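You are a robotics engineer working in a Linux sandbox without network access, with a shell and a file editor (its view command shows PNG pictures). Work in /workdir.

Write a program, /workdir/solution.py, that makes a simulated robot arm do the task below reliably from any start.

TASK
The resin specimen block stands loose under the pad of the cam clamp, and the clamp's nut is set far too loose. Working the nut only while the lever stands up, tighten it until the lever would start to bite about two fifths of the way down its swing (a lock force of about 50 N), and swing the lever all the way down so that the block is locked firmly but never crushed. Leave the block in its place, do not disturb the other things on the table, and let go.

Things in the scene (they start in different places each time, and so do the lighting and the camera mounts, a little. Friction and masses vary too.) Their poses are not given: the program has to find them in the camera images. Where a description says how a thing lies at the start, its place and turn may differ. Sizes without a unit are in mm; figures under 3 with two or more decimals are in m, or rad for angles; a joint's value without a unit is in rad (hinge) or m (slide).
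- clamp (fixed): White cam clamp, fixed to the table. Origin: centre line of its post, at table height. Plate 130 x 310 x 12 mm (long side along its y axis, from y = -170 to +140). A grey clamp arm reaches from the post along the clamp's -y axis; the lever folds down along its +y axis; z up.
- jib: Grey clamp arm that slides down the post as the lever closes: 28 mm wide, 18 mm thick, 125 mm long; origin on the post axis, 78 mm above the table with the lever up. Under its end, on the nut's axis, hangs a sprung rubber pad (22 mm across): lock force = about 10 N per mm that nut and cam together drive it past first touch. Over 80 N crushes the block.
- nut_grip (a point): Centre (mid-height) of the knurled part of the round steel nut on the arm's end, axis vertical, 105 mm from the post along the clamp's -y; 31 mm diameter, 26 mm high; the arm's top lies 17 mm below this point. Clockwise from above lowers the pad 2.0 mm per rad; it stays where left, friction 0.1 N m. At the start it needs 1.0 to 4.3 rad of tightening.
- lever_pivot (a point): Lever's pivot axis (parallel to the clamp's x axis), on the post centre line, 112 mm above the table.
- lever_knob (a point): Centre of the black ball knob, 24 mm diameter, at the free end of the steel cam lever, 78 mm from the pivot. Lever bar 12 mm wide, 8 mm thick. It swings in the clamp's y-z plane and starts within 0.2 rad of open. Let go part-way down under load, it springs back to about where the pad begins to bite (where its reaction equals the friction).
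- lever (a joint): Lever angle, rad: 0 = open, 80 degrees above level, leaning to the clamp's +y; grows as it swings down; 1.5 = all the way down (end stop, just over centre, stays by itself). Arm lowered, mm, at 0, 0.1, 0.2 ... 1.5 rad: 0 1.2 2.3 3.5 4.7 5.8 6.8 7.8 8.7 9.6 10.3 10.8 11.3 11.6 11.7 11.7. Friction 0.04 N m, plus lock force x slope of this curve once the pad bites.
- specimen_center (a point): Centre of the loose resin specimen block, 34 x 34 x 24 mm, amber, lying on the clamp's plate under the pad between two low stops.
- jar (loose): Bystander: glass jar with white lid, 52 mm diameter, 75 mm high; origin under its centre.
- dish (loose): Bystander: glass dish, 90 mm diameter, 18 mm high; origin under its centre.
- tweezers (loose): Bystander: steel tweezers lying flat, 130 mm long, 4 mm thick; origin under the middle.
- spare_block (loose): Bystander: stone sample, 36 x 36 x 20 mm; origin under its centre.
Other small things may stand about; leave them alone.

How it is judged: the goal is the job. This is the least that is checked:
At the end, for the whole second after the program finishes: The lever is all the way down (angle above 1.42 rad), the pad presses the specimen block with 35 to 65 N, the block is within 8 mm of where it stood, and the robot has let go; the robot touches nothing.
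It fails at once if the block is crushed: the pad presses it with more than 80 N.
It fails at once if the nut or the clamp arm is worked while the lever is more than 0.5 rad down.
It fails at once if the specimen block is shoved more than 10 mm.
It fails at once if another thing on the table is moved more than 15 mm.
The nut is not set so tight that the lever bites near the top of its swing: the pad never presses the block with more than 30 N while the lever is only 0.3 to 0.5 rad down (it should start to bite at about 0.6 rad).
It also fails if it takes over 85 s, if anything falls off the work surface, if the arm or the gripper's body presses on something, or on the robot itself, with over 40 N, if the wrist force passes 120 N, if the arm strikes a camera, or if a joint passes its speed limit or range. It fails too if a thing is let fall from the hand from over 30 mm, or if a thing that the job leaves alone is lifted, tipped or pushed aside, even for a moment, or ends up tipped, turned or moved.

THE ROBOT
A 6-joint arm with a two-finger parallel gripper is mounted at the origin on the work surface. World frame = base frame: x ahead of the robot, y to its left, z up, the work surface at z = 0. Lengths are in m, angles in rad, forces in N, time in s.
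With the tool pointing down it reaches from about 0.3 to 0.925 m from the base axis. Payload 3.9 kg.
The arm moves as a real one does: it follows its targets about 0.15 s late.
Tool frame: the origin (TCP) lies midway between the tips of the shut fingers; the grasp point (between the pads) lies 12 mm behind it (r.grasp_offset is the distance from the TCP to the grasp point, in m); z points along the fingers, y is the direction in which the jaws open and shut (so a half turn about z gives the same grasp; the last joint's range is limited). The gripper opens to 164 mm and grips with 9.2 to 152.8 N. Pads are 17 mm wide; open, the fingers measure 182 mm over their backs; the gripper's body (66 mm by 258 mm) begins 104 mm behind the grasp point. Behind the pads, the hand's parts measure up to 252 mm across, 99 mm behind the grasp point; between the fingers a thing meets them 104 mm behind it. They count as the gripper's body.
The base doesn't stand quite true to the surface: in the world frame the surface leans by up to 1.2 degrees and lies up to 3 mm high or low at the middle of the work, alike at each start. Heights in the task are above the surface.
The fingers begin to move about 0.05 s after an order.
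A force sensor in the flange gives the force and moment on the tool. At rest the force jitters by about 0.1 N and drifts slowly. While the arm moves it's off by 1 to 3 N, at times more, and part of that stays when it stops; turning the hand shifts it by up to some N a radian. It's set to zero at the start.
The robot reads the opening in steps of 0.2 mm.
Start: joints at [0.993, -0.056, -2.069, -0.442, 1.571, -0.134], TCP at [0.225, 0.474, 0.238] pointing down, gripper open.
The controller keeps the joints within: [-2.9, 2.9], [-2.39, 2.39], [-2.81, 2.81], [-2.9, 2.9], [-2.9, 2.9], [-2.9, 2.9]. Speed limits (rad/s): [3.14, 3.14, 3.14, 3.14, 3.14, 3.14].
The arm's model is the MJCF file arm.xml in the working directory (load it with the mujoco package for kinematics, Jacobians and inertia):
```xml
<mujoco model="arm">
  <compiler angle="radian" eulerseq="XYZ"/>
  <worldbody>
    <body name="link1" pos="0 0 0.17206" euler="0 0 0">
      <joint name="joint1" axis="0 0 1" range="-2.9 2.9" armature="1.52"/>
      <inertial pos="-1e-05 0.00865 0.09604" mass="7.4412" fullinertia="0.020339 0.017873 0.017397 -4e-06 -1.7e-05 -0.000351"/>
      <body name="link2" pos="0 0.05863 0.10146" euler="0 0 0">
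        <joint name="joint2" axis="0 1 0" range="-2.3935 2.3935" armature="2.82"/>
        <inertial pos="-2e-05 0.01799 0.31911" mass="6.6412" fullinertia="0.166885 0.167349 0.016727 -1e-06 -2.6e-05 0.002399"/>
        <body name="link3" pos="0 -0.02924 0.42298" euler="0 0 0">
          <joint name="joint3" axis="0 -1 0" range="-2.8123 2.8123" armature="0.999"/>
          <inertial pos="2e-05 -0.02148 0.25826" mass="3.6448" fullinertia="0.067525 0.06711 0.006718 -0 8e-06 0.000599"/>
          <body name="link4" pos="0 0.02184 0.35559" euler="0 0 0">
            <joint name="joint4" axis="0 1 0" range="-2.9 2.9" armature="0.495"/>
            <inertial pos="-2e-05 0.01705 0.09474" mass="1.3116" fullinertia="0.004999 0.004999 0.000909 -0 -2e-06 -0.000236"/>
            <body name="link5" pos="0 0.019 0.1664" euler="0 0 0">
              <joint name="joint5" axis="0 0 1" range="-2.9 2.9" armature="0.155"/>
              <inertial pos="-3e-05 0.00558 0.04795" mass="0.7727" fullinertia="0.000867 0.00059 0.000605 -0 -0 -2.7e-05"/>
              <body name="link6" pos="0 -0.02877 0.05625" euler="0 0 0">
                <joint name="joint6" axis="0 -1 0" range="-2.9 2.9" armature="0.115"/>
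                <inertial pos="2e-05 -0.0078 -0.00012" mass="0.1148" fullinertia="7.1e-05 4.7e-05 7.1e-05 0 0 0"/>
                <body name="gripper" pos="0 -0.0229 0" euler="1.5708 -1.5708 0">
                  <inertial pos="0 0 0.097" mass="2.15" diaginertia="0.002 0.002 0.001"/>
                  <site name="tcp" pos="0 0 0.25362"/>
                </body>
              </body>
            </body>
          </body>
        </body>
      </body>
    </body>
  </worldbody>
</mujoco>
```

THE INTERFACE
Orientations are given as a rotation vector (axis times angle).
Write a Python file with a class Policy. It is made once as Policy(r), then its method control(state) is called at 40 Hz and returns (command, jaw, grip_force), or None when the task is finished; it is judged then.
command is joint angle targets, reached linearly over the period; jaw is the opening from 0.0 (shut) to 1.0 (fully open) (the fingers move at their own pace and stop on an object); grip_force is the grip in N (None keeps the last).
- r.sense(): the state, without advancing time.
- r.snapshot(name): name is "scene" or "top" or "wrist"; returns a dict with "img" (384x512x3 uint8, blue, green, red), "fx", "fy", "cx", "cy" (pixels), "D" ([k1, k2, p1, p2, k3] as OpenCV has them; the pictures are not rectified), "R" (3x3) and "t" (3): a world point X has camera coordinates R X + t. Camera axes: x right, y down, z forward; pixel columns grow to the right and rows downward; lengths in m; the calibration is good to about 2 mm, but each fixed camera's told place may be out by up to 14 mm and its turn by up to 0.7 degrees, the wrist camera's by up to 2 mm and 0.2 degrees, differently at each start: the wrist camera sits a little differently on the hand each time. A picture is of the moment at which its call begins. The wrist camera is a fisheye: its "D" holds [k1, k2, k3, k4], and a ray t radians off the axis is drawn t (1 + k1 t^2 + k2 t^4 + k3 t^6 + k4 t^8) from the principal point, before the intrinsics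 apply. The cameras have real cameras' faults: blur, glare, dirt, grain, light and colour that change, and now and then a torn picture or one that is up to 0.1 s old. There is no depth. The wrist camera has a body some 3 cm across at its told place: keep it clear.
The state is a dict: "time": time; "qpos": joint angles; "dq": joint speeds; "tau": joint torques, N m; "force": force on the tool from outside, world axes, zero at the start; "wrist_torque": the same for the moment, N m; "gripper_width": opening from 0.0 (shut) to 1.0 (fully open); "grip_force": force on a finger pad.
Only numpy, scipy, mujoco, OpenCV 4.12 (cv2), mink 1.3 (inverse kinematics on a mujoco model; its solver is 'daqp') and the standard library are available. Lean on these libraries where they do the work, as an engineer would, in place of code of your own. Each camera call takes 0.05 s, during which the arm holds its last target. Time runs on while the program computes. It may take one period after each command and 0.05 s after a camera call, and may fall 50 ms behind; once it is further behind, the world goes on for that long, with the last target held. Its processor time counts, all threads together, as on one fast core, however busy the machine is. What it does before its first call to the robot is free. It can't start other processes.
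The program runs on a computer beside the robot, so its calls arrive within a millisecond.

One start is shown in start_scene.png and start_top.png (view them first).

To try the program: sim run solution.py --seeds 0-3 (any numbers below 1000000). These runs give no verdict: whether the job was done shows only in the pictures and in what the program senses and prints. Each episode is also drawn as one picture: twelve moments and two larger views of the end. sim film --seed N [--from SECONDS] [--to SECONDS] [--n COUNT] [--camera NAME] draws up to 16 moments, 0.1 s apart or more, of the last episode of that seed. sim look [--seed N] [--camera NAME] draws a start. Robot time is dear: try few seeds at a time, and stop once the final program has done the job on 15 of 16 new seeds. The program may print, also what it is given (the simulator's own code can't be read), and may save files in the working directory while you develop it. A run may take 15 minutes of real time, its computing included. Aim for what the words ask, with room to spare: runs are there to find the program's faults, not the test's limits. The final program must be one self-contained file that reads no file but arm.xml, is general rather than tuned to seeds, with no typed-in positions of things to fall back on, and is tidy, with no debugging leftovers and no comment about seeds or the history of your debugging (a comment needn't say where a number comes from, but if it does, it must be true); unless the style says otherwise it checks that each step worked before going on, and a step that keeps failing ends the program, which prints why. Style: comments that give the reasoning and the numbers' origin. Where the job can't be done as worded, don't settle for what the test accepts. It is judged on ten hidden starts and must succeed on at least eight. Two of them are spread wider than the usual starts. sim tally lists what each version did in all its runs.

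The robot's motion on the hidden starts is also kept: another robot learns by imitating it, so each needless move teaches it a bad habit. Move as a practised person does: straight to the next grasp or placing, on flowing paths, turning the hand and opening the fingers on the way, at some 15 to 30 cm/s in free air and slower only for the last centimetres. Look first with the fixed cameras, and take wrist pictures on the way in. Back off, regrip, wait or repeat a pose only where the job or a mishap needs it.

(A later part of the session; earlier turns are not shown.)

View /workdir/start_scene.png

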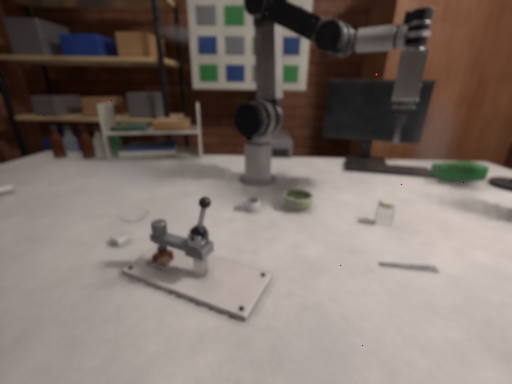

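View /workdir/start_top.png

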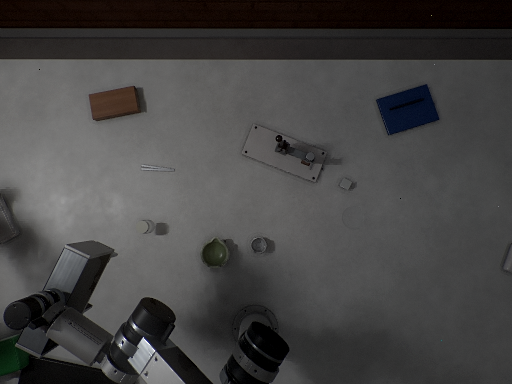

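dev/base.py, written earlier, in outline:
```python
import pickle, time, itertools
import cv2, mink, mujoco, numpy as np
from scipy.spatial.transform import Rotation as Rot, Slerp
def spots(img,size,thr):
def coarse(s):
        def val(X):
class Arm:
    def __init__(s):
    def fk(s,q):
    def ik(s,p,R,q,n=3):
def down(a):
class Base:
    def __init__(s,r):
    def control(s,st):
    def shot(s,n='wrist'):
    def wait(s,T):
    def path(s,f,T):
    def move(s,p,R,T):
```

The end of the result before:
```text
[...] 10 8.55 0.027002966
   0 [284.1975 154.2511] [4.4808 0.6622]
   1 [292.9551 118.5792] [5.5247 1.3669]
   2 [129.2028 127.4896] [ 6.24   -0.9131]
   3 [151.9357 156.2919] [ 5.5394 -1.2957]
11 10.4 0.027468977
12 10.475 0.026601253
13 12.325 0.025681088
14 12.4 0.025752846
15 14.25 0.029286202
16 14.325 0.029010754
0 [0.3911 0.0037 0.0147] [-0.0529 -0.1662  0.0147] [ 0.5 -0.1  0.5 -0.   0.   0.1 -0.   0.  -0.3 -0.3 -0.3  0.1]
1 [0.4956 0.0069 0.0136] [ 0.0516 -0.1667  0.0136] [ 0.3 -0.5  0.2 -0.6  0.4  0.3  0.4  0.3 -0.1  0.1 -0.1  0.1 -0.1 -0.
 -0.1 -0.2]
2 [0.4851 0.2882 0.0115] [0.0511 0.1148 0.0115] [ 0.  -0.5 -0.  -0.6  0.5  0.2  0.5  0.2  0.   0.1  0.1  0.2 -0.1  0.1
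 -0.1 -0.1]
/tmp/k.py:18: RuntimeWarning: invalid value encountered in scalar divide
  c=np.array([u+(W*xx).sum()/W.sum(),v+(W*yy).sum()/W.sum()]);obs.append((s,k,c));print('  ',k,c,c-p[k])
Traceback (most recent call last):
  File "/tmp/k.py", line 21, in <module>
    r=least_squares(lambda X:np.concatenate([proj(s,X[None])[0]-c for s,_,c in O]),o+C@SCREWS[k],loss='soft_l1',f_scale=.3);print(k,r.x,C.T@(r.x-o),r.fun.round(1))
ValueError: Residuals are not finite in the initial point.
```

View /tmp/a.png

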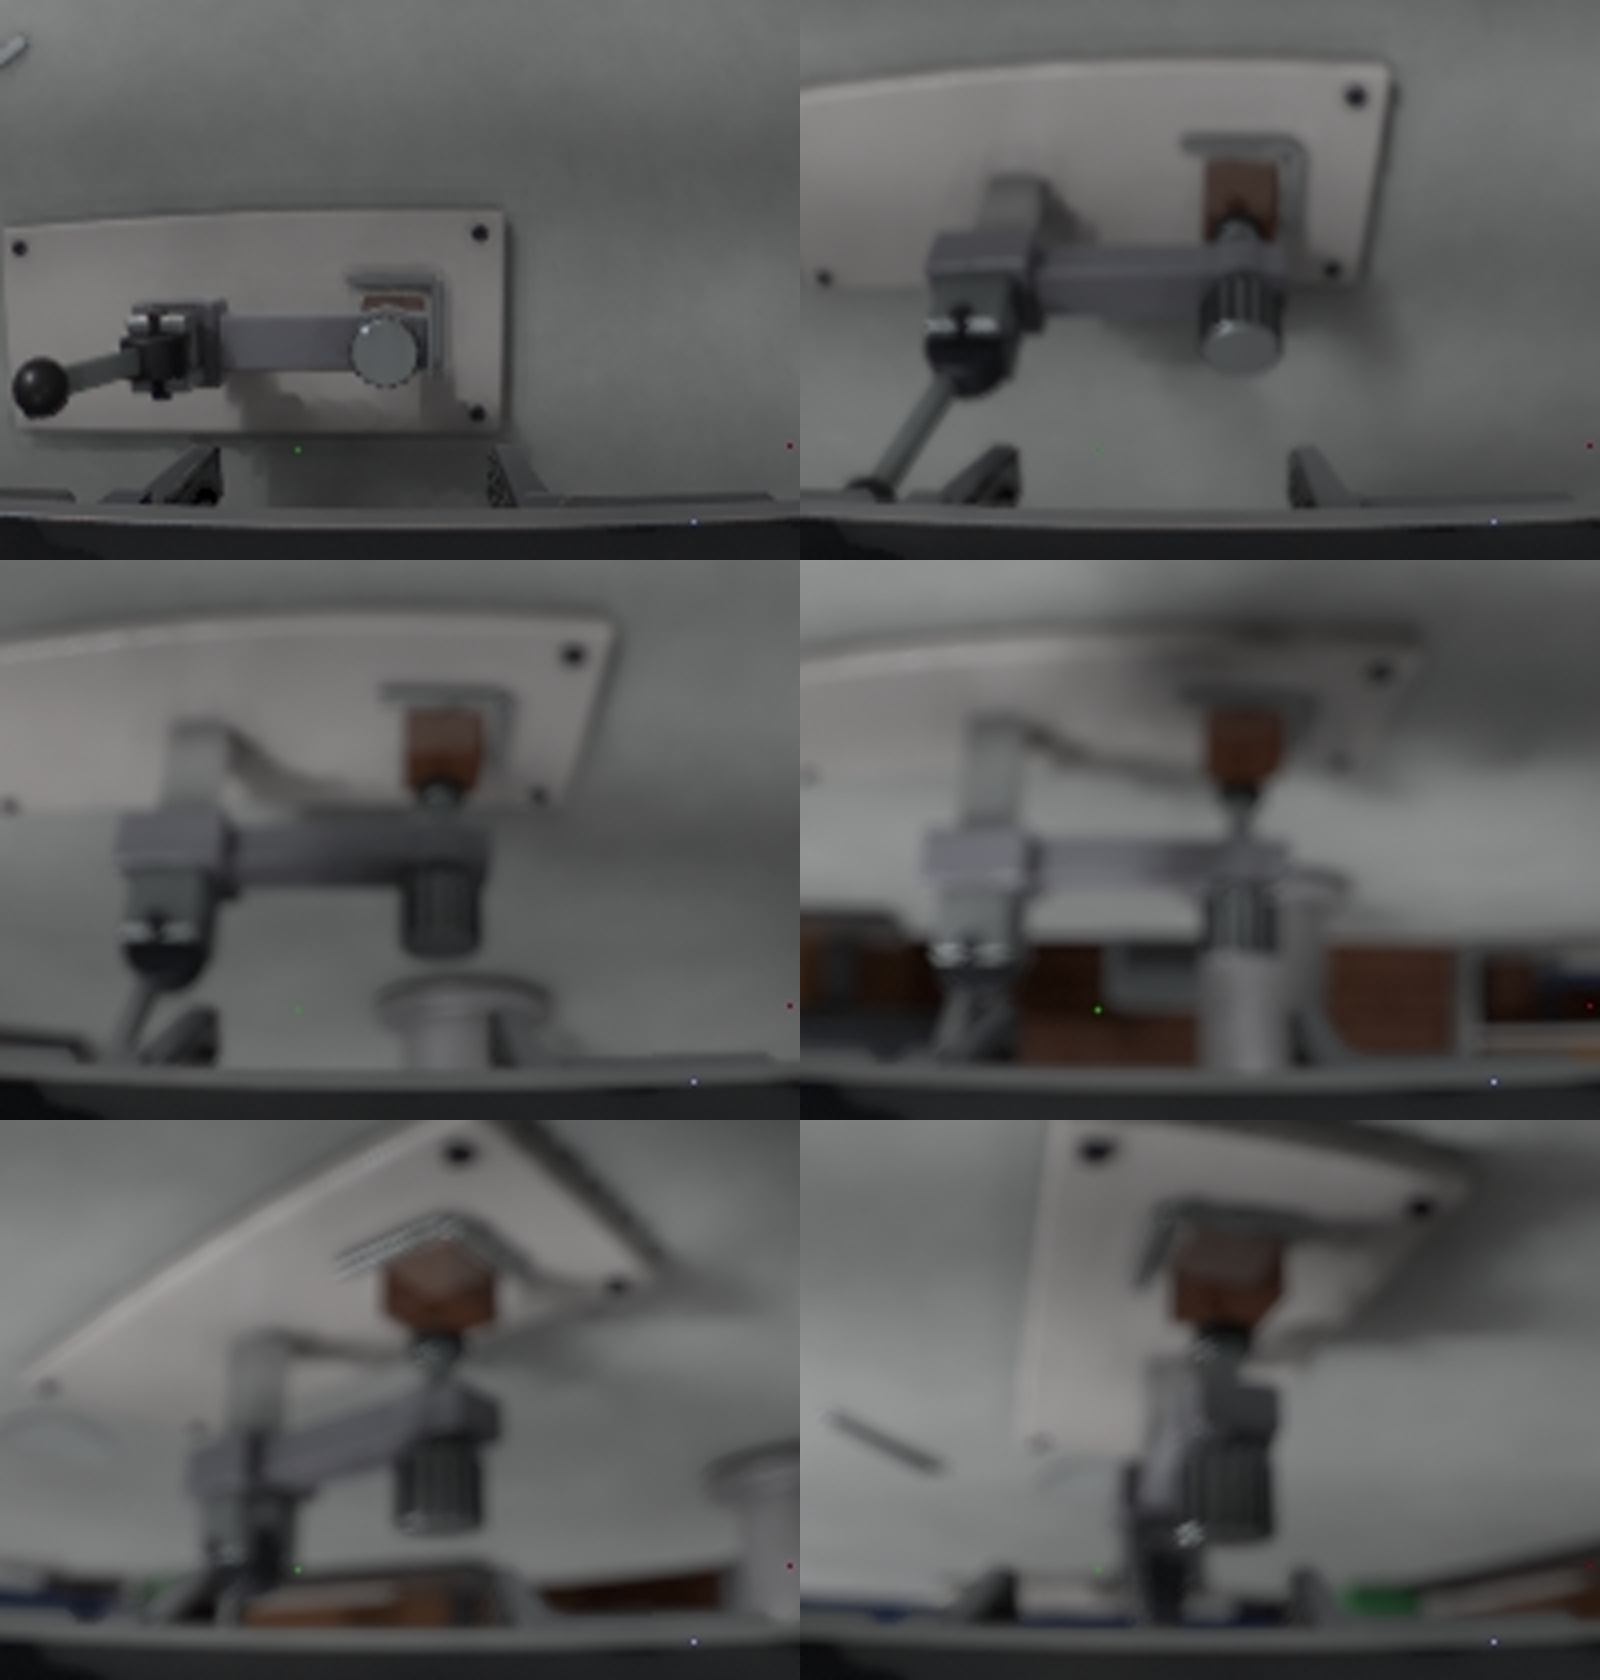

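```bash
cd /workdir; cat > /tmp/k.py <<'E'
import sys;sys.path.insert(0,'dev')
from base import *
from scipy.optimize import least_squares
np.set_printoptions(precision=4,suppress=True)
L=lambda i:pickle.load(open('data/e1_%02d.pkl'%i,'rb'))
def proj(s,X):
    K=np.array([[s['fx'],0,s['cx']],[0,s['fy'],s['cy']],[0,0,1]])
    return cv2.fisheye.projectPoints((X@s['R'].T+s['t'])[None],np.zeros(3),np.zeros(3),K,np.array(s['D'],float))[0][0]
C=Rot.from_euler('z',.0373).as_matrix();o=np.array([.4381,.14595,0])+C@[0,.015,0];print(o)
T=[]
t=np.linspace(0,6.28,30)
for i in(3,5,7,9):
    s=L(i);im=cv2.resize(s['img'][90:230,130:370],None,fx=4,fy=4,interpolation=cv2.INTER_CUBIC);im=cv2.convertScaleAbs(im,alpha=1.6)
    P=[np.c_[.0155*np.cos(t),-.105+.0155*np.sin(t),t*0+.117],[[0,.078*np.cos(1.396-a),.112+.078*np.sin(1.396-a)] for a in(0,.1,.2)],[[x,y,.012] for x in(-.065,.065) for y in(-.17,.14)],[[0,0,.112]]]
    for u,v in proj(s,o+np.vstack(P)@C.T): cv2.circle(im,(int((u-130+.5)*4),int((v-90+.5)*4)),1,(0,255,0),-1)
    T.append(im)
cv2.imwrite('/tmp/a.png',np.vstack([np.hstack(T[:2]),np.hstack(T[2:])]))
E
python /tmp/k.py
```

View /tmp/a.png

```text
[0.4375 0.1609 0.    ]
```

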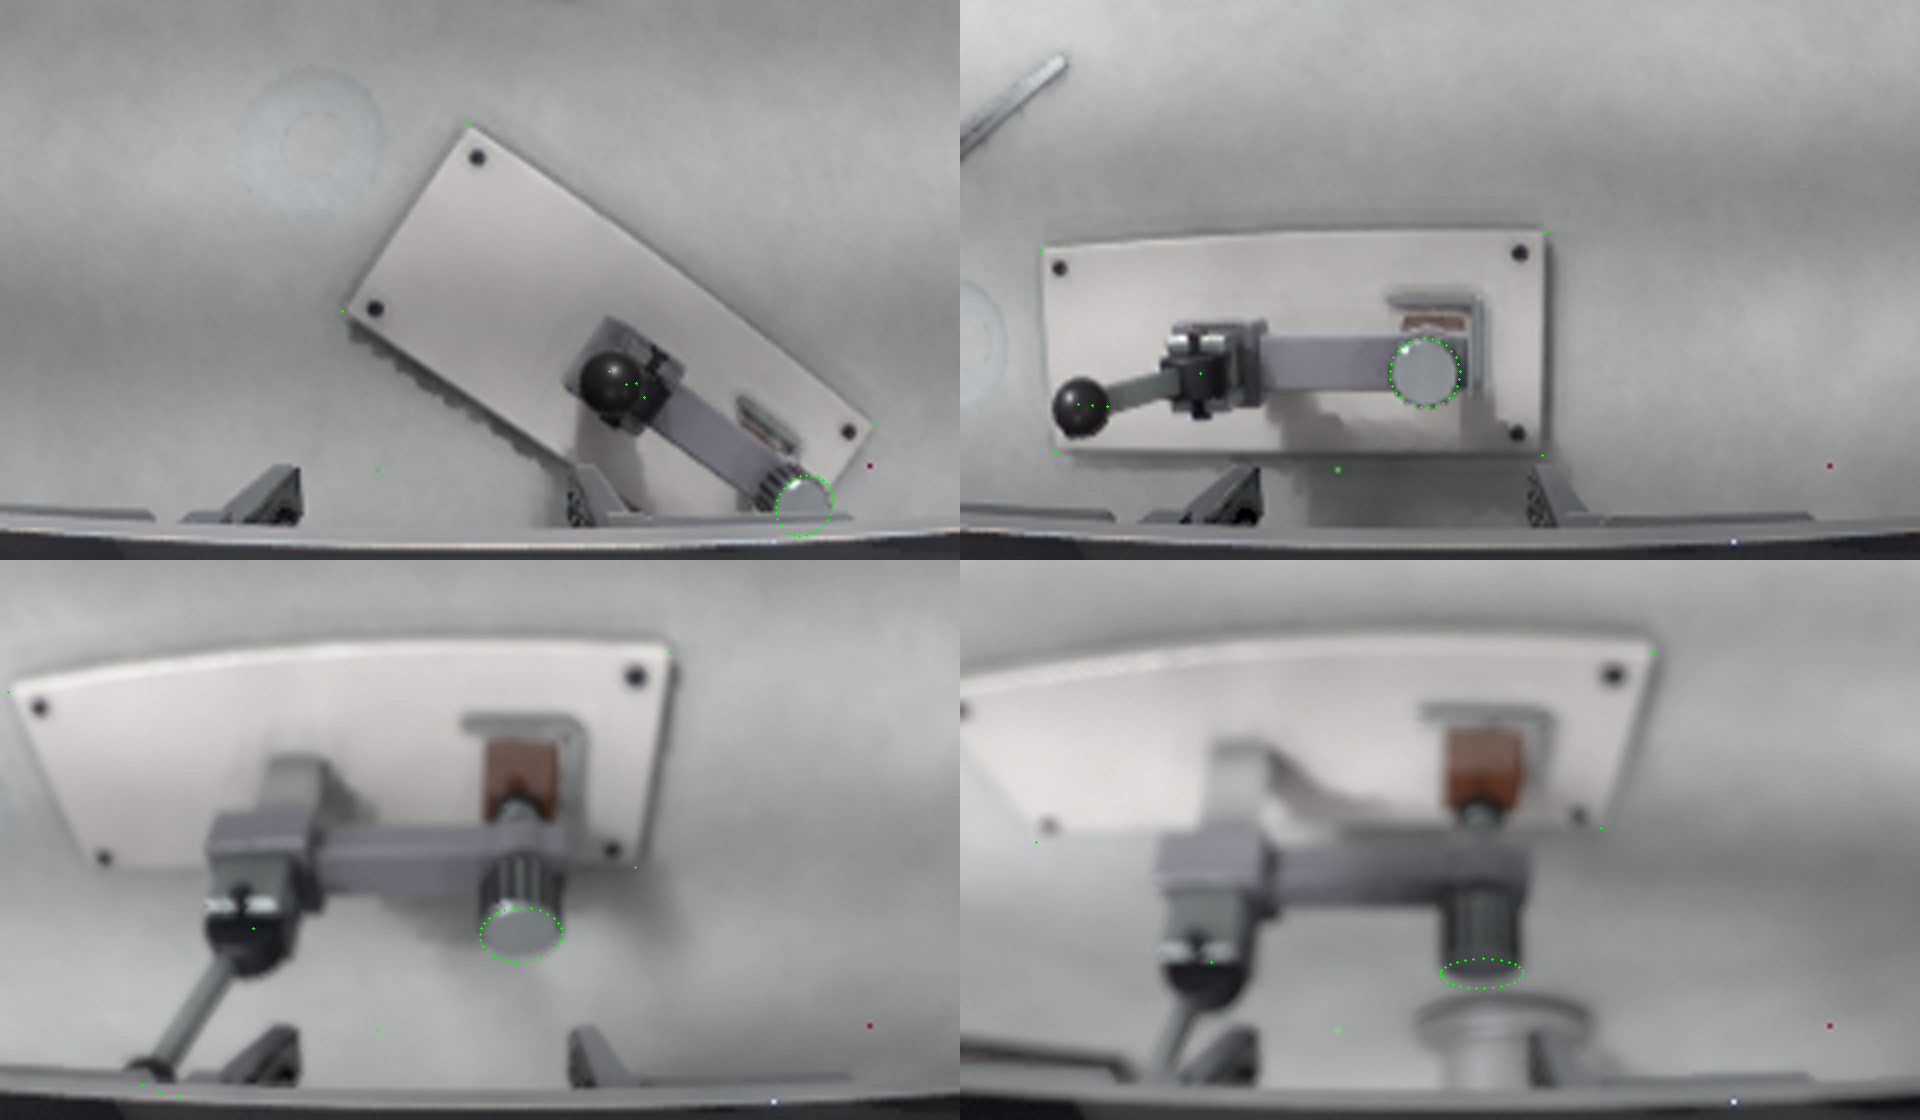

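```bash
cd /workdir; cat > dev/e2_.py <<'E'
class Policy(Base):
    name='e2'
    def shot(s,n='wrist'):
        st=s.r.sense();x=s.r.snapshot(n);x['q']=st['qpos'];x['time']=st['time'];x['tag']=s.tag;x['name']=n;s.shots.append(x);return x
    def tare(s):
        F=[]
        for _ in range(10):F.append(s.st['force']);yield
        s.F0=np.mean(F,0)
    def soft(s,f,T,M,gain=.00015):
        n=int(T/DT)
        for i in range(1,n+1):
            u=i/n;p,R=f(u*u*(3-2*u));F=s.st['force']-s.F0;F=M@F;k=np.linalg.norm(F)
            s.off+=gain*DT*F*max(0,1-2/max(k,1e-6));s.q=s.arm.ik(p+s.off,R,s.q);yield
    def nut(s,a,turn,T):
        p=s.o+s.C@[0,-.105,.100];s.jaw=.36;s.tag='move'
        yield from s.move(p+[0,0,.12],down((a+s.a)/2),1.5);yield from s.move(p+[0,0,.12],down(a),1.5);yield from s.move(p,down(a),1.2);yield from s.wait(.3);yield from s.tare()
        s.tag='nutclose';s.off=np.zeros(3);s.jaw=0;s.f=25;M=np.diag([1,1,0])
        yield from s.soft(lambda u:(p,down(a)),1.5,M);s.tag='nut'
        yield from s.soft(lambda u:(p,down(a-u*turn)),T,M);yield from s.wait(.3);print('off',s.off,s.st['gripper_width']*164)
        s.tag='move';s.jaw=.36;s.a=a-turn;yield from s.wait(.6);yield from s.move(p+[0,0,.12],down(s.a),1.)
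    def run(s):
        yaw=.0373;s.C=C=Rot.from_euler('z',yaw).as_matrix();s.o=o=np.array([.4375,.1609,0]);s.a=1.1
        yield from s.move(o+[0,0,.25],down(1.1),1.8)
        yield from s.nut(2.6,2.5,3)
        knob=lambda a:o+C@[0,.078*np.cos(1.396-a),.112+.078*np.sin(1.396-a)-.0115]
        R=down(yaw+np.pi/2);s.jaw=.3
        yield from s.move(knob(.19)+[0,0,.045],R,1.5);yield from s.move(knob(.19),R,.8);yield from s.wait(.3);yield from s.tare()
        s.tag='levclose';s.jaw=0;s.f=10;s.off=np.zeros(3);M=np.outer(C[:,0],C[:,0])
        yield from s.soft(lambda u:(knob(.19),R),1.5,M);print('off',s.off,s.st['gripper_width']*164)
        for k,(a,b,T) in enumerate(((.19,1.2,4),(1.2,.1,4),(.1,1.2,2),(1.2,.1,2),(.1,1.2,2))):
            s.tag='lev%d'%k;yield from s.soft(lambda u:(knob(a+u*(b-a)),R),T,M);yield from s.wait(.6);s.shot()
        s.tag='rel';s.jaw=.3;yield from s.wait(1);s.shot();yield from s.move(knob(1.2)+[0,0,.11],R,1);yield from s.wait(.5);s.shot()
E
cat dev/base.py dev/e2_.py > dev/e2.py; sim run dev/e2.py --seeds 12
cat > dev/plot.py <<'E'
import cv2,numpy as np
COL=[(200,0,0),(0,150,0),(0,0,220),(0,150,200),(200,0,200),(100,100,100),(200,200,0),(0,0,0)]
def panel(S,title='',W=800,H=300,yl=None):
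    im=np.full((H,W,3),255,'u1');X=np.concatenate([s[0] for s in S]);Y=np.concatenate([s[1] for s in S])
    x0,x1=X.min(),X.max();y0,y1=yl or (Y.min(),Y.max()+1e-9)
    fx=lambda x:50+(x-x0)/(x1-x0)*(W-60);fy=lambda y:H-20-(y-y0)/(y1-y0)*(H-40)
    def ticks(a,b):
        st=10**np.floor(np.log10((b-a)/4));st*=[k for k in(1,2,5,10) if (b-a)/st/k<=11][0];return np.arange(np.ceil(a/st),b/st)*st
    for x in ticks(x0,x1):cv2.line(im,(int(fx(x)),20),(int(fx(x)),H-20),(225,)*3);cv2.putText(im,'%.3g'%x,(int(fx(x))-10,H-5),0,.4,(0,0,0))
    for y in ticks(y0,y1):cv2.line(im,(50,int(fy(y))),(W,int(fy(y))),(225,)*3);cv2.putText(im,'%.3g'%y,(2,int(fy(y))+4),0,.4,(0,0,0))
    for k,(x,y) in enumerate(S):cv2.polylines(im,[np.c_[fx(np.array(x)),np.clip(fy(np.array(y)),-5,H+5)].astype('i4')],False,COL[k%8],1,cv2.LINE_AA)
    cv2.putText(im,title,(60,14),0,.5,(0,0,0));return im
def save(P,n=2):
    while len(P)%n:P.append(P[0]*0+255)
    cv2.imwrite('/tmp/a.png',np.vstack([np.hstack(P[i:i+n]) for i in range(0,len(P),n)]))
E
cat > /tmp/k.py <<'E'
import sys;sys.path.insert(0,'dev')
from base import *;from plot import *
log,shots=pickle.load(open('data/e2.pkl','rb'));A=Arm()
tag=np.array([l[0] for l in log]);g=lambda k:np.array([l[2][k] for l in log]);t=g('time');F=g('force');M=g('wrist_torque');Q=g('qpos')
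P=np.array([A.fk(q)[0] for q in Q]);Pc=np.array([A.fk(l[1])[0] for l in log])
C=Rot.from_euler('z',.0373).as_matrix();o=np.array([.4375,.1609,0]);K=(P-o)@C+[0,0,.0115-.112];ang=1.396-np.arctan2(K[:,2],K[:,1])
F0=F[np.argmax(tag=='levclose')-8:np.argmax(tag=='levclose')].mean(0);Fc=(F-F0)@C
M0=M[np.argmax(tag=='levclose')-8:np.argmax(tag=='levclose')].mean(0);Mc=(M-M0)@C
tq=K[:,1]*Fc[:,2]-K[:,2]*Fc[:,1];rad=(K[:,1]*Fc[:,1]+K[:,2]*Fc[:,2])/.078
ms=[tag=='lev%d'%k for k in range(5)]
save([panel([(t,F[:,i]) for i in range(3)],'F'),panel([(t,M[:,i]) for i in range(3)],'M'),panel([(t,M[:,2])],'Mz'),panel([(t,(P-Pc)[:,i]*1e3) for i in range(3)],'err',yl=(-4,4)),
panel([(ang[m],tq[m]) for m in ms],'lever torque'),panel([(ang[m],rad[m]) for m in ms],'radial'),panel([(t,g('gripper_width')*164),(t,g('grip_force'))],'w',yl=(0,70)),panel([(ang[m],Mc[m,0]) for m in ms],'Mx')])
E
python /tmp/k.py
```

View /tmp/a.png

```text
seed 12: ran (38.2 s)
  peaks (forces smoothed over 0.04 s; joint_speed as a share of its limit): {'wrist_N': 24.19, 'joint_speed': 0.4}
  printed:
    off [-2.75630004e-04 -1.39399353e-05  0.00000000e+00] 30.48684627575277
    off [-1.90137675e-03 -7.09542618e-05  0.00000000e+00] 23.196513470681452
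seed 12 drawn, picture: /workdir/pics/film_5_12.png
1 run
```

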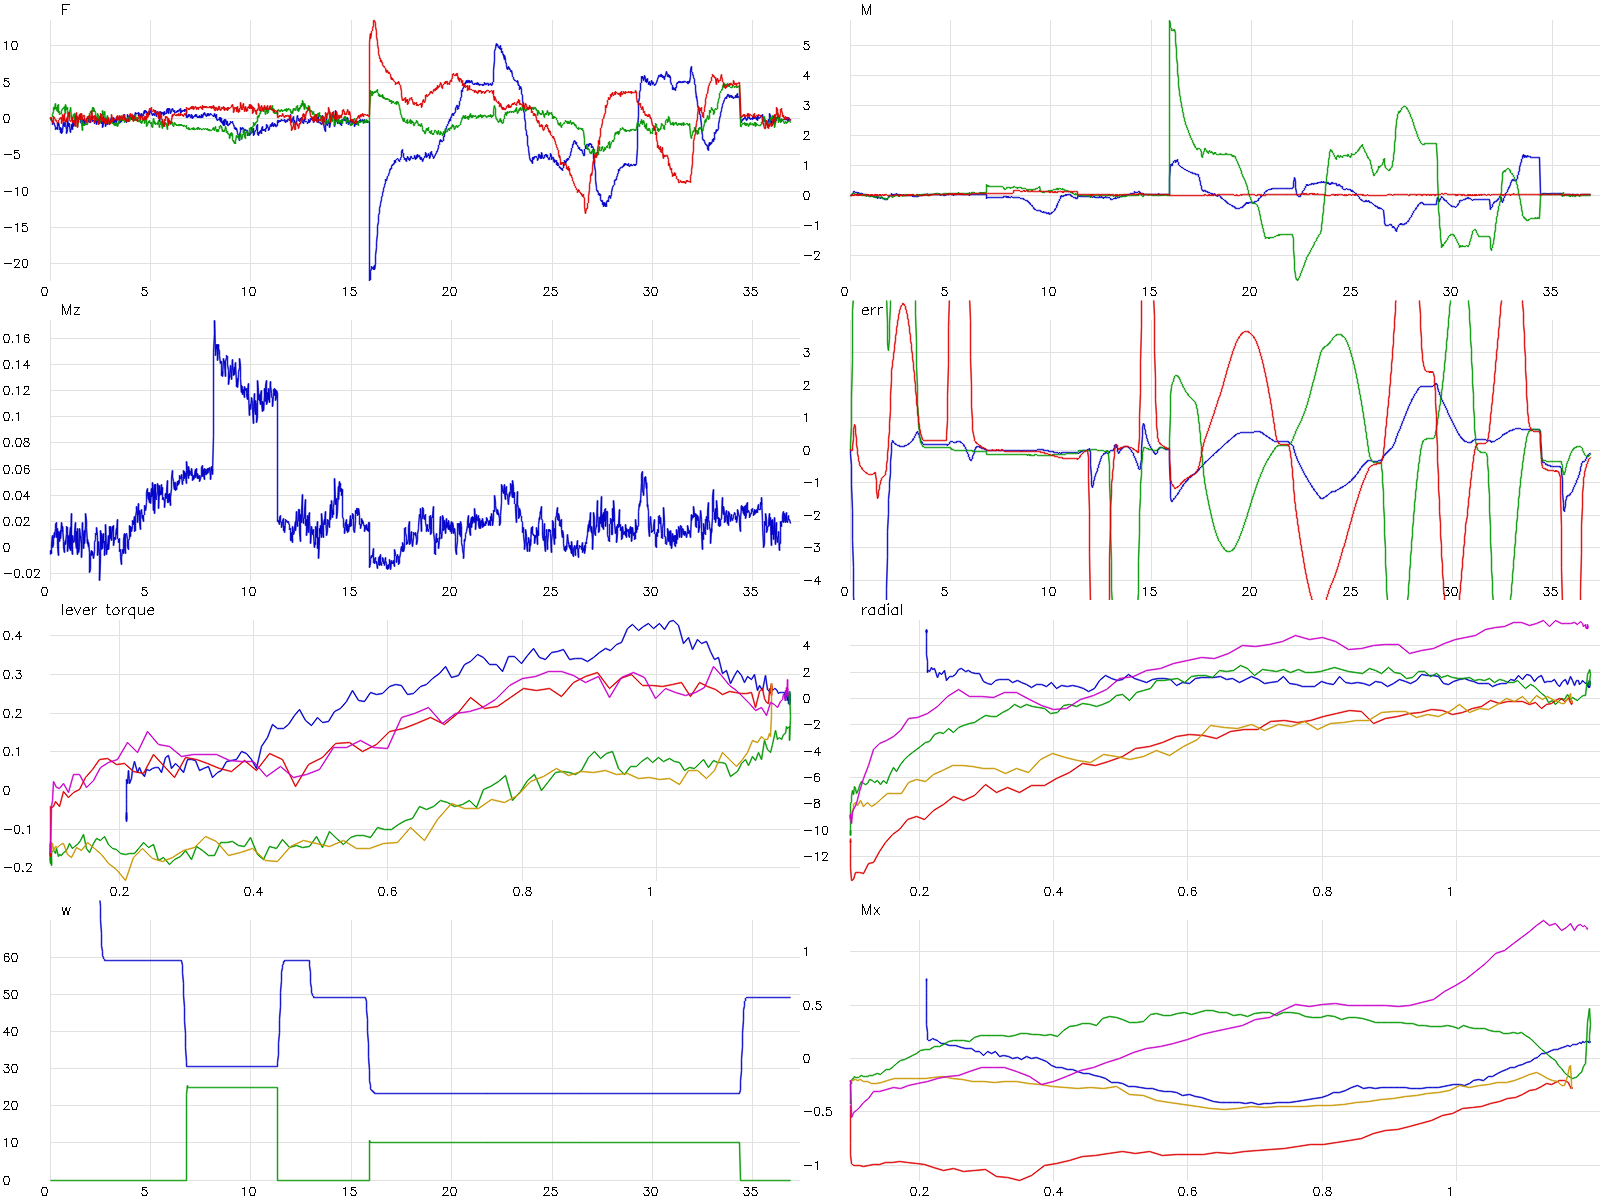

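```bash
cd /workdir; cat > /tmp/k.py <<'E'
import sys;sys.path.insert(0,'dev')
from base import *
log,shots=pickle.load(open('data/e2.pkl','rb'))
T=[cv2.convertScaleAbs(cv2.resize(s['img'][120:240,160:340],None,fx=4,fy=4,interpolation=cv2.INTER_CUBIC),alpha=1.5) for s in [shots[i] for i in(0,1,5,6)]]
cv2.imwrite('/tmp/a.png',np.vstack([np.hstack(T[:2]),np.hstack(T[2:])]))
T=[pickle.load(open('data/e1_%02d.pkl'%i,'rb'))['img'] for i in(3,5,7,9,11,13)]
cv2.imwrite('/tmp/b.png',np.vstack([np.hstack(T[:3]),np.hstack(T[3:])]))
E
python /tmp/k.py
```

View /tmp/a.png

View /tmp/b.png

View /workdir/pics/film_5_12.png

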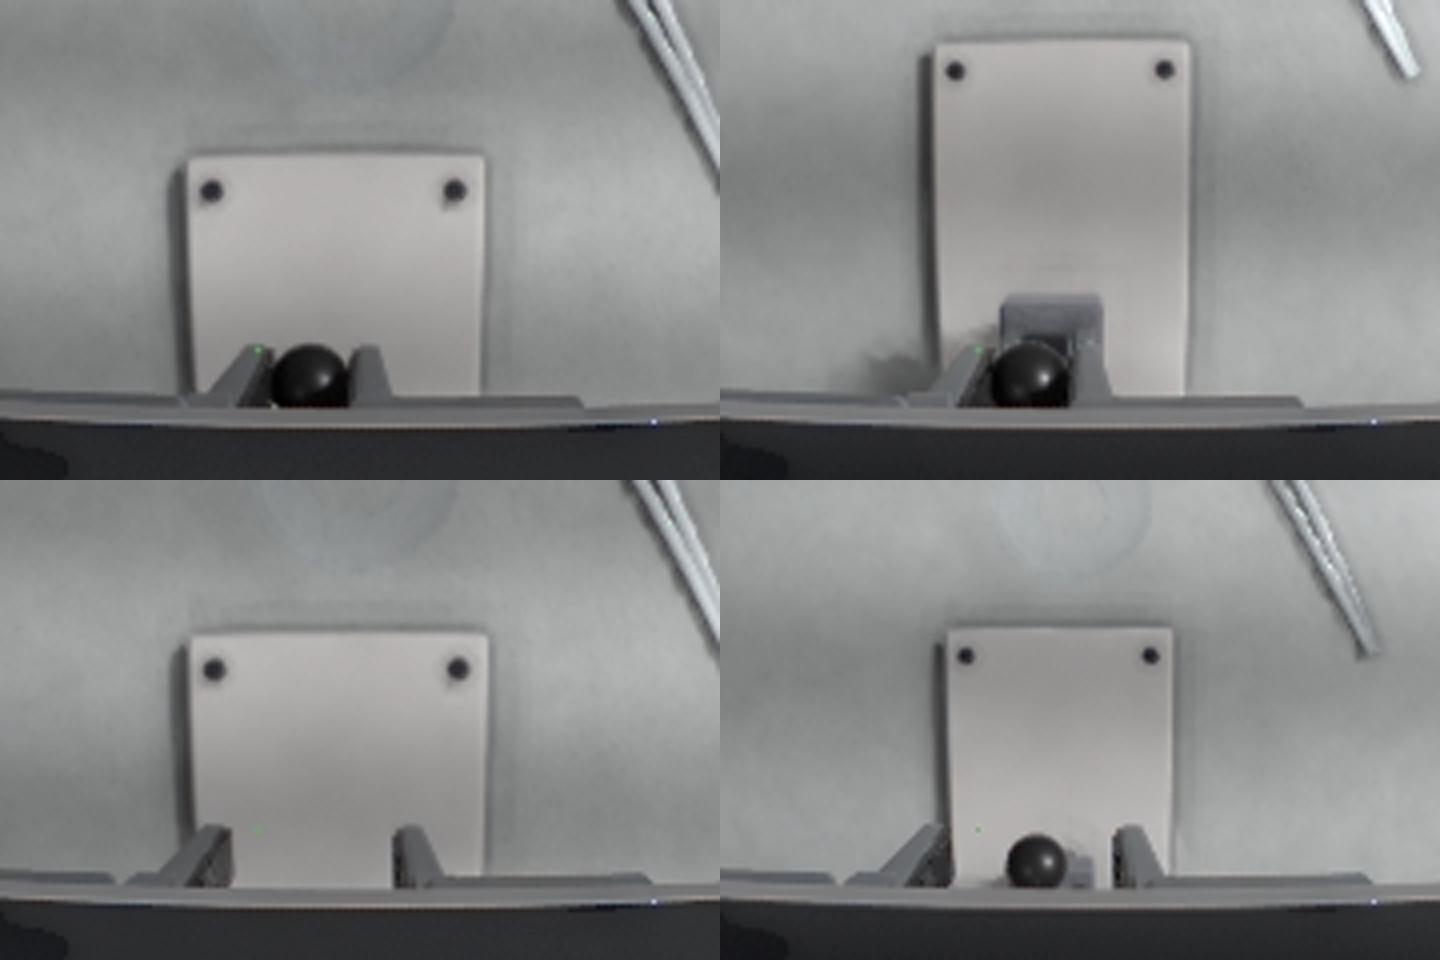

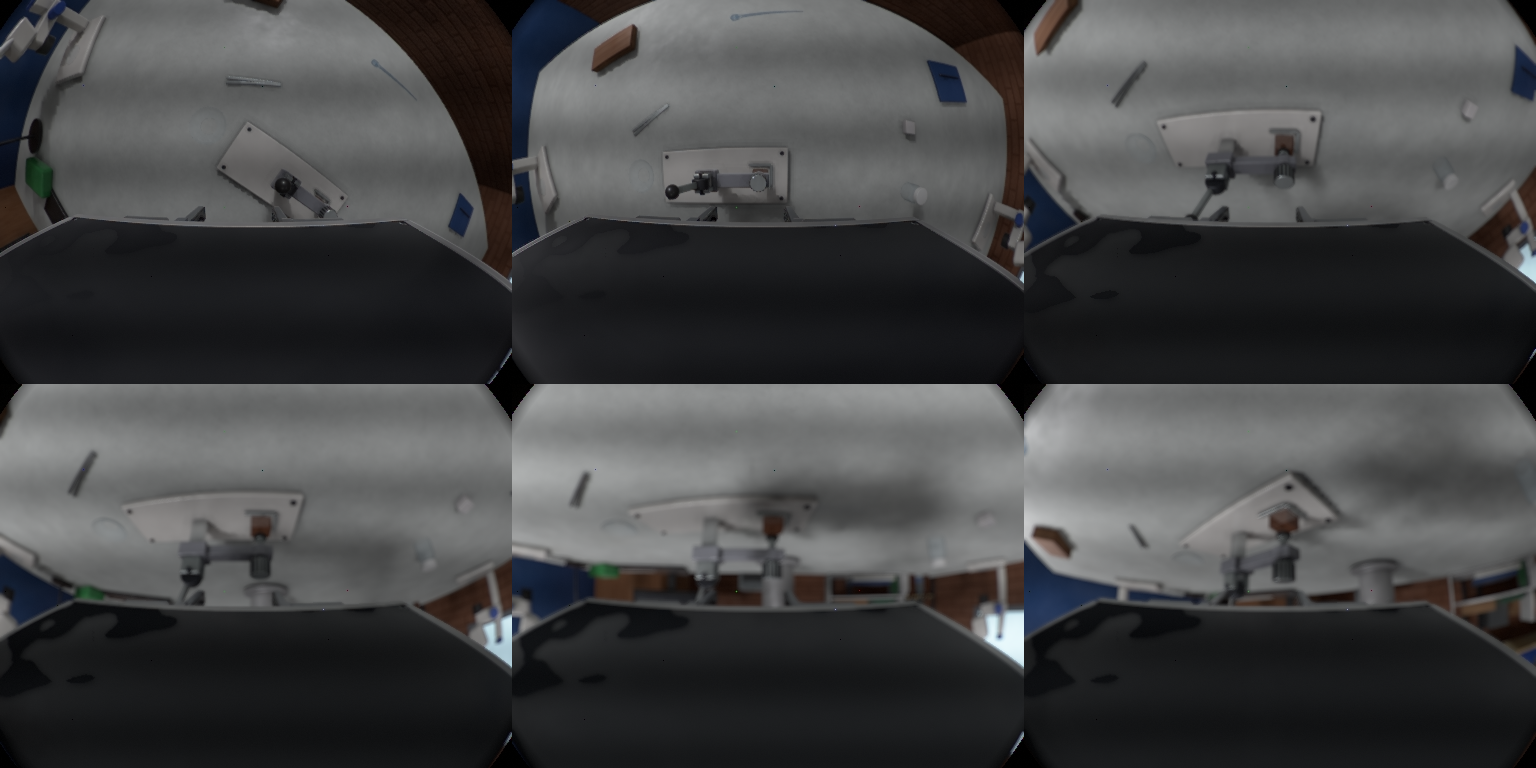

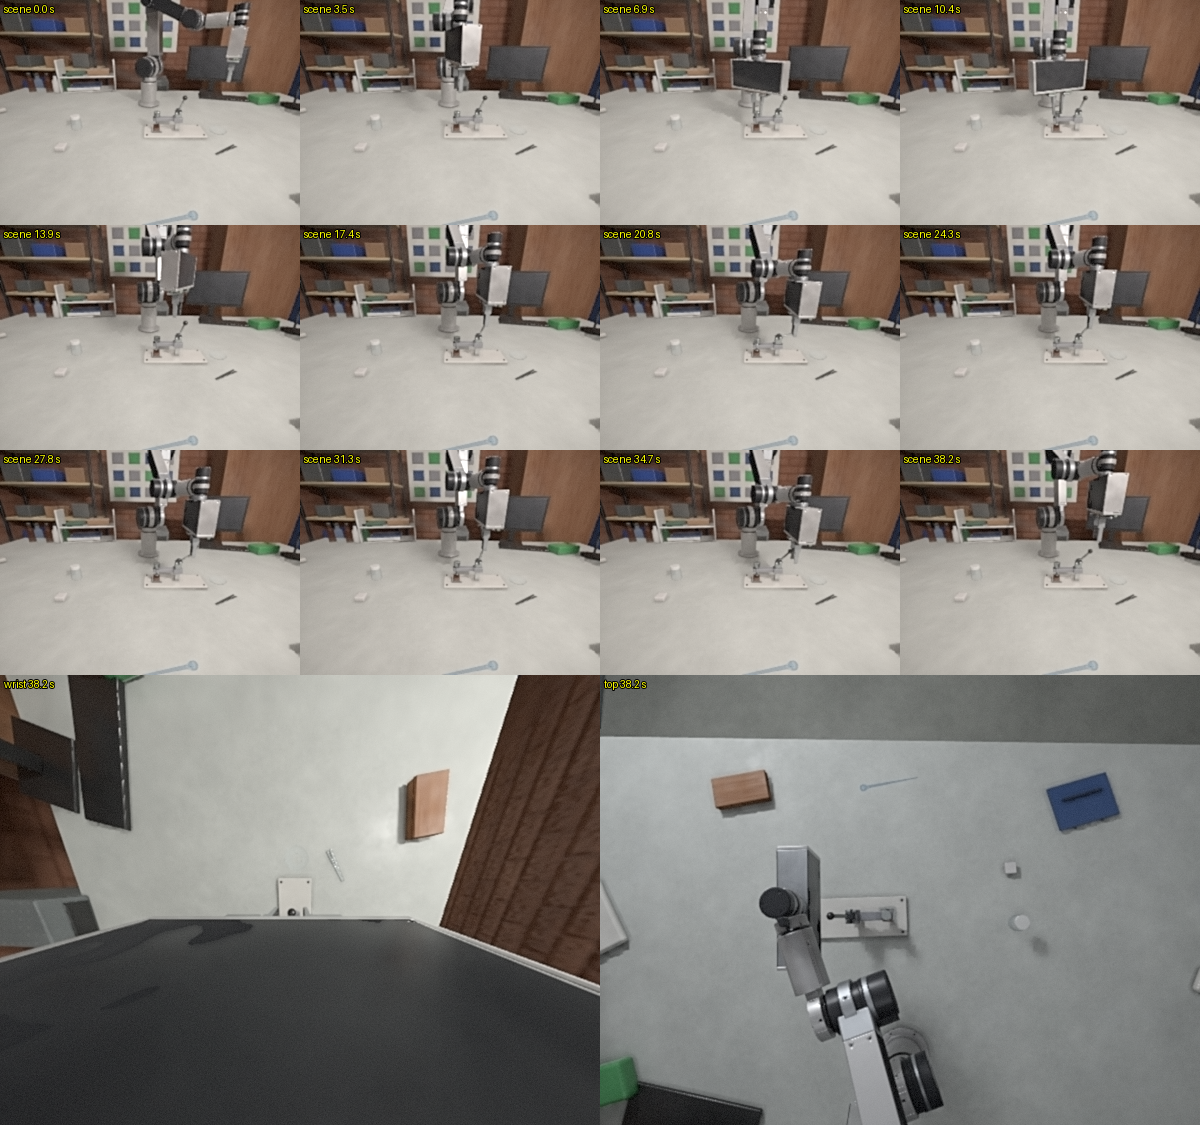

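```bash
cd /workdir; cat > /tmp/k.py <<'E'
import sys;sys.path.insert(0,'dev')
from base import *;from plot import *
np.set_printoptions(precision=4,suppress=True)
log,shots=pickle.load(open('data/e2.pkl','rb'));A=Arm()
tag=np.array([l[0] for l in log]);g=lambda k:np.array([l[2][k] for l in log]);t=g('time');F=g('force');M=g('wrist_torque');Q=g('qpos')
P=np.array([A.fk(q)[0] for q in Q])
C=Rot.from_euler('z',.0373).as_matrix();o=np.array([.4375,.1609,0]);K=(P-o)@C+[0,0,.0115-.112];ang=1.396-np.arctan2(K[:,2],K[:,1])
i=np.argmax(tag=='levclose');Fc=(F-F[i-8:i].mean(0))@C;Mc=(M-M[i-8:i].mean(0))@C
m=np.char.startswith(tag,'lev');print(np.polyfit(Fc[m,0],Mc[m,1],1),np.polyfit(Fc[m,1],Mc[m,0],1))
L=.255;Fy=Mc[:,0]/L
tq=K[:,1]*Fc[:,2]-K[:,2]*Fy
ms=[tag=='lev%d'%k for k in range(5)]
th=np.arange(16)/10;h=np.array([0,1.2,2.3,3.5,4.7,5.8,6.8,7.8,8.7,9.6,10.3,10.8,11.3,11.6,11.7,11.7]);p=np.polynomial.Polynomial.fit(th,h,4);print(p(th)-h,p.deriv()(th))
x=np.linspace(0.1,1.2,50)
j=np.argmax(tag=='rel');print('step',Fc[j-8:j].mean(0)-Fc[j+8:j+16].mean(0),Mc[j-8:j].mean(0)-Mc[j+8:j+16].mean(0),tq[j-8:j].mean()-tq[j+8:j+16].mean(),ang[j])
f=t<6
save([panel([(ang[m],tq[m]) for m in ms]+[(x,.1+np.maximum(0,10*(p(x)-p(.52)))*p.deriv()(x)*1e-3)],'tq'),panel([(t[m],Fc[m,1]-Fy[m]),(t[m],Fc[m,0]+Mc[m,1]/L)],'F-M/L'),panel([(t[f],F[f,1]),(t[f],M[f,0]/L),(t[f],F[f,2])],'free'),panel([(t[j-20:j+40],tq[j-20:j+40])],'rel')])
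s=shots[-1];Kk=np.array([[s['fx'],0,s['cx']],[0,s['fy'],s['cy']],[0,0,1]])
for a in(.5,.55,.6,.65):
    X=o+C@[0,.078*np.cos(1.396-a),.112+.078*np.sin(1.396-a)];print(a,cv2.fisheye.projectPoints((X@s['R'].T+s['t'])[None,None],np.zeros(3),np.zeros(3),Kk,np.array(s['D'],float))[0][0])
print(160+(1036-720+.5)/4-.5,120+(862-480+.5)/4-.5)
E
python /tmp/k.py; for s in $(seq 20 49); do sim look --seed $s --camera top >/dev/null; done; ls pics | tail -60 | tr '\n' ' '; sim tally
```

View /tmp/a.png

```text
[-0.2689  0.0283] [ 0.2598 -0.0156]
[ 0.0073 -0.0315  0.0418  0.0107 -0.041  -0.0291  0.0312  0.0247  0.0368
 -0.0469 -0.0401  0.0435 -0.0093 -0.0112  0.0252 -0.012 ] [11.4959 11.7004 11.738  11.6124 11.3273 10.8865 10.2934  9.552   8.6658
  7.6386  6.474   5.1757  3.7475  2.193   0.5159 -1.28  ]
step [3.2661 5.004  4.3126] [ 1.1919 -0.8247 -0.004 ] 0.25873036797790366 1.194313333652062
0.5 [[240.9221 219.5037]]
0.55 [[240.9813 217.1345]]
0.6 [[241.048 214.837]]
0.65 [[241.1215 212.6204]]
238.625 215.125
film_3_1.png film_4_12.png film_5_12.png look_1.png look_10.png look_11.png look_12.png look_13.png look_14.png look_15.png look_16.png look_17.png look_18.png look_19.png look_2.png look_20.png look_21.png look_22.png look_23.png look_24.png look_25.png look_26.png look_27.png look_28.png look_29.png look_3.png look_30.png look_31.png look_32.png look_33.png look_34.png look_35.png look_36.png look_37.png look_38.png look_39.png look_4.png look_40.png look_41.png look_42.png look_43.png look_44.png look_5.png look_6.png look_7.png look_8.png look_9.png version 1, dev/grab.py: 2 runs, on seeds 0-1; peak wrist force 0 N, highest fall 0 mm, largest shift of a thing to be left alone 0 mm
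version 2, dev/e1.py: 1 runs, on seeds 1; peak wrist force 27 N, highest fall 0 mm, largest shift of a thing to be left alone 0 mm
version 3, dev/e1.py: 1 runs, on seeds 12; peak wrist force 1 N, highest fall 0 mm, largest shift of a thing to be left alone 0 mm
version 4, dev/e2.py: 1 runs, on seeds 12; peak wrist force 24 N, highest fall 0 mm, largest shift of a thing to be left alone 0 mm
The program as it stands hasn't run.
```

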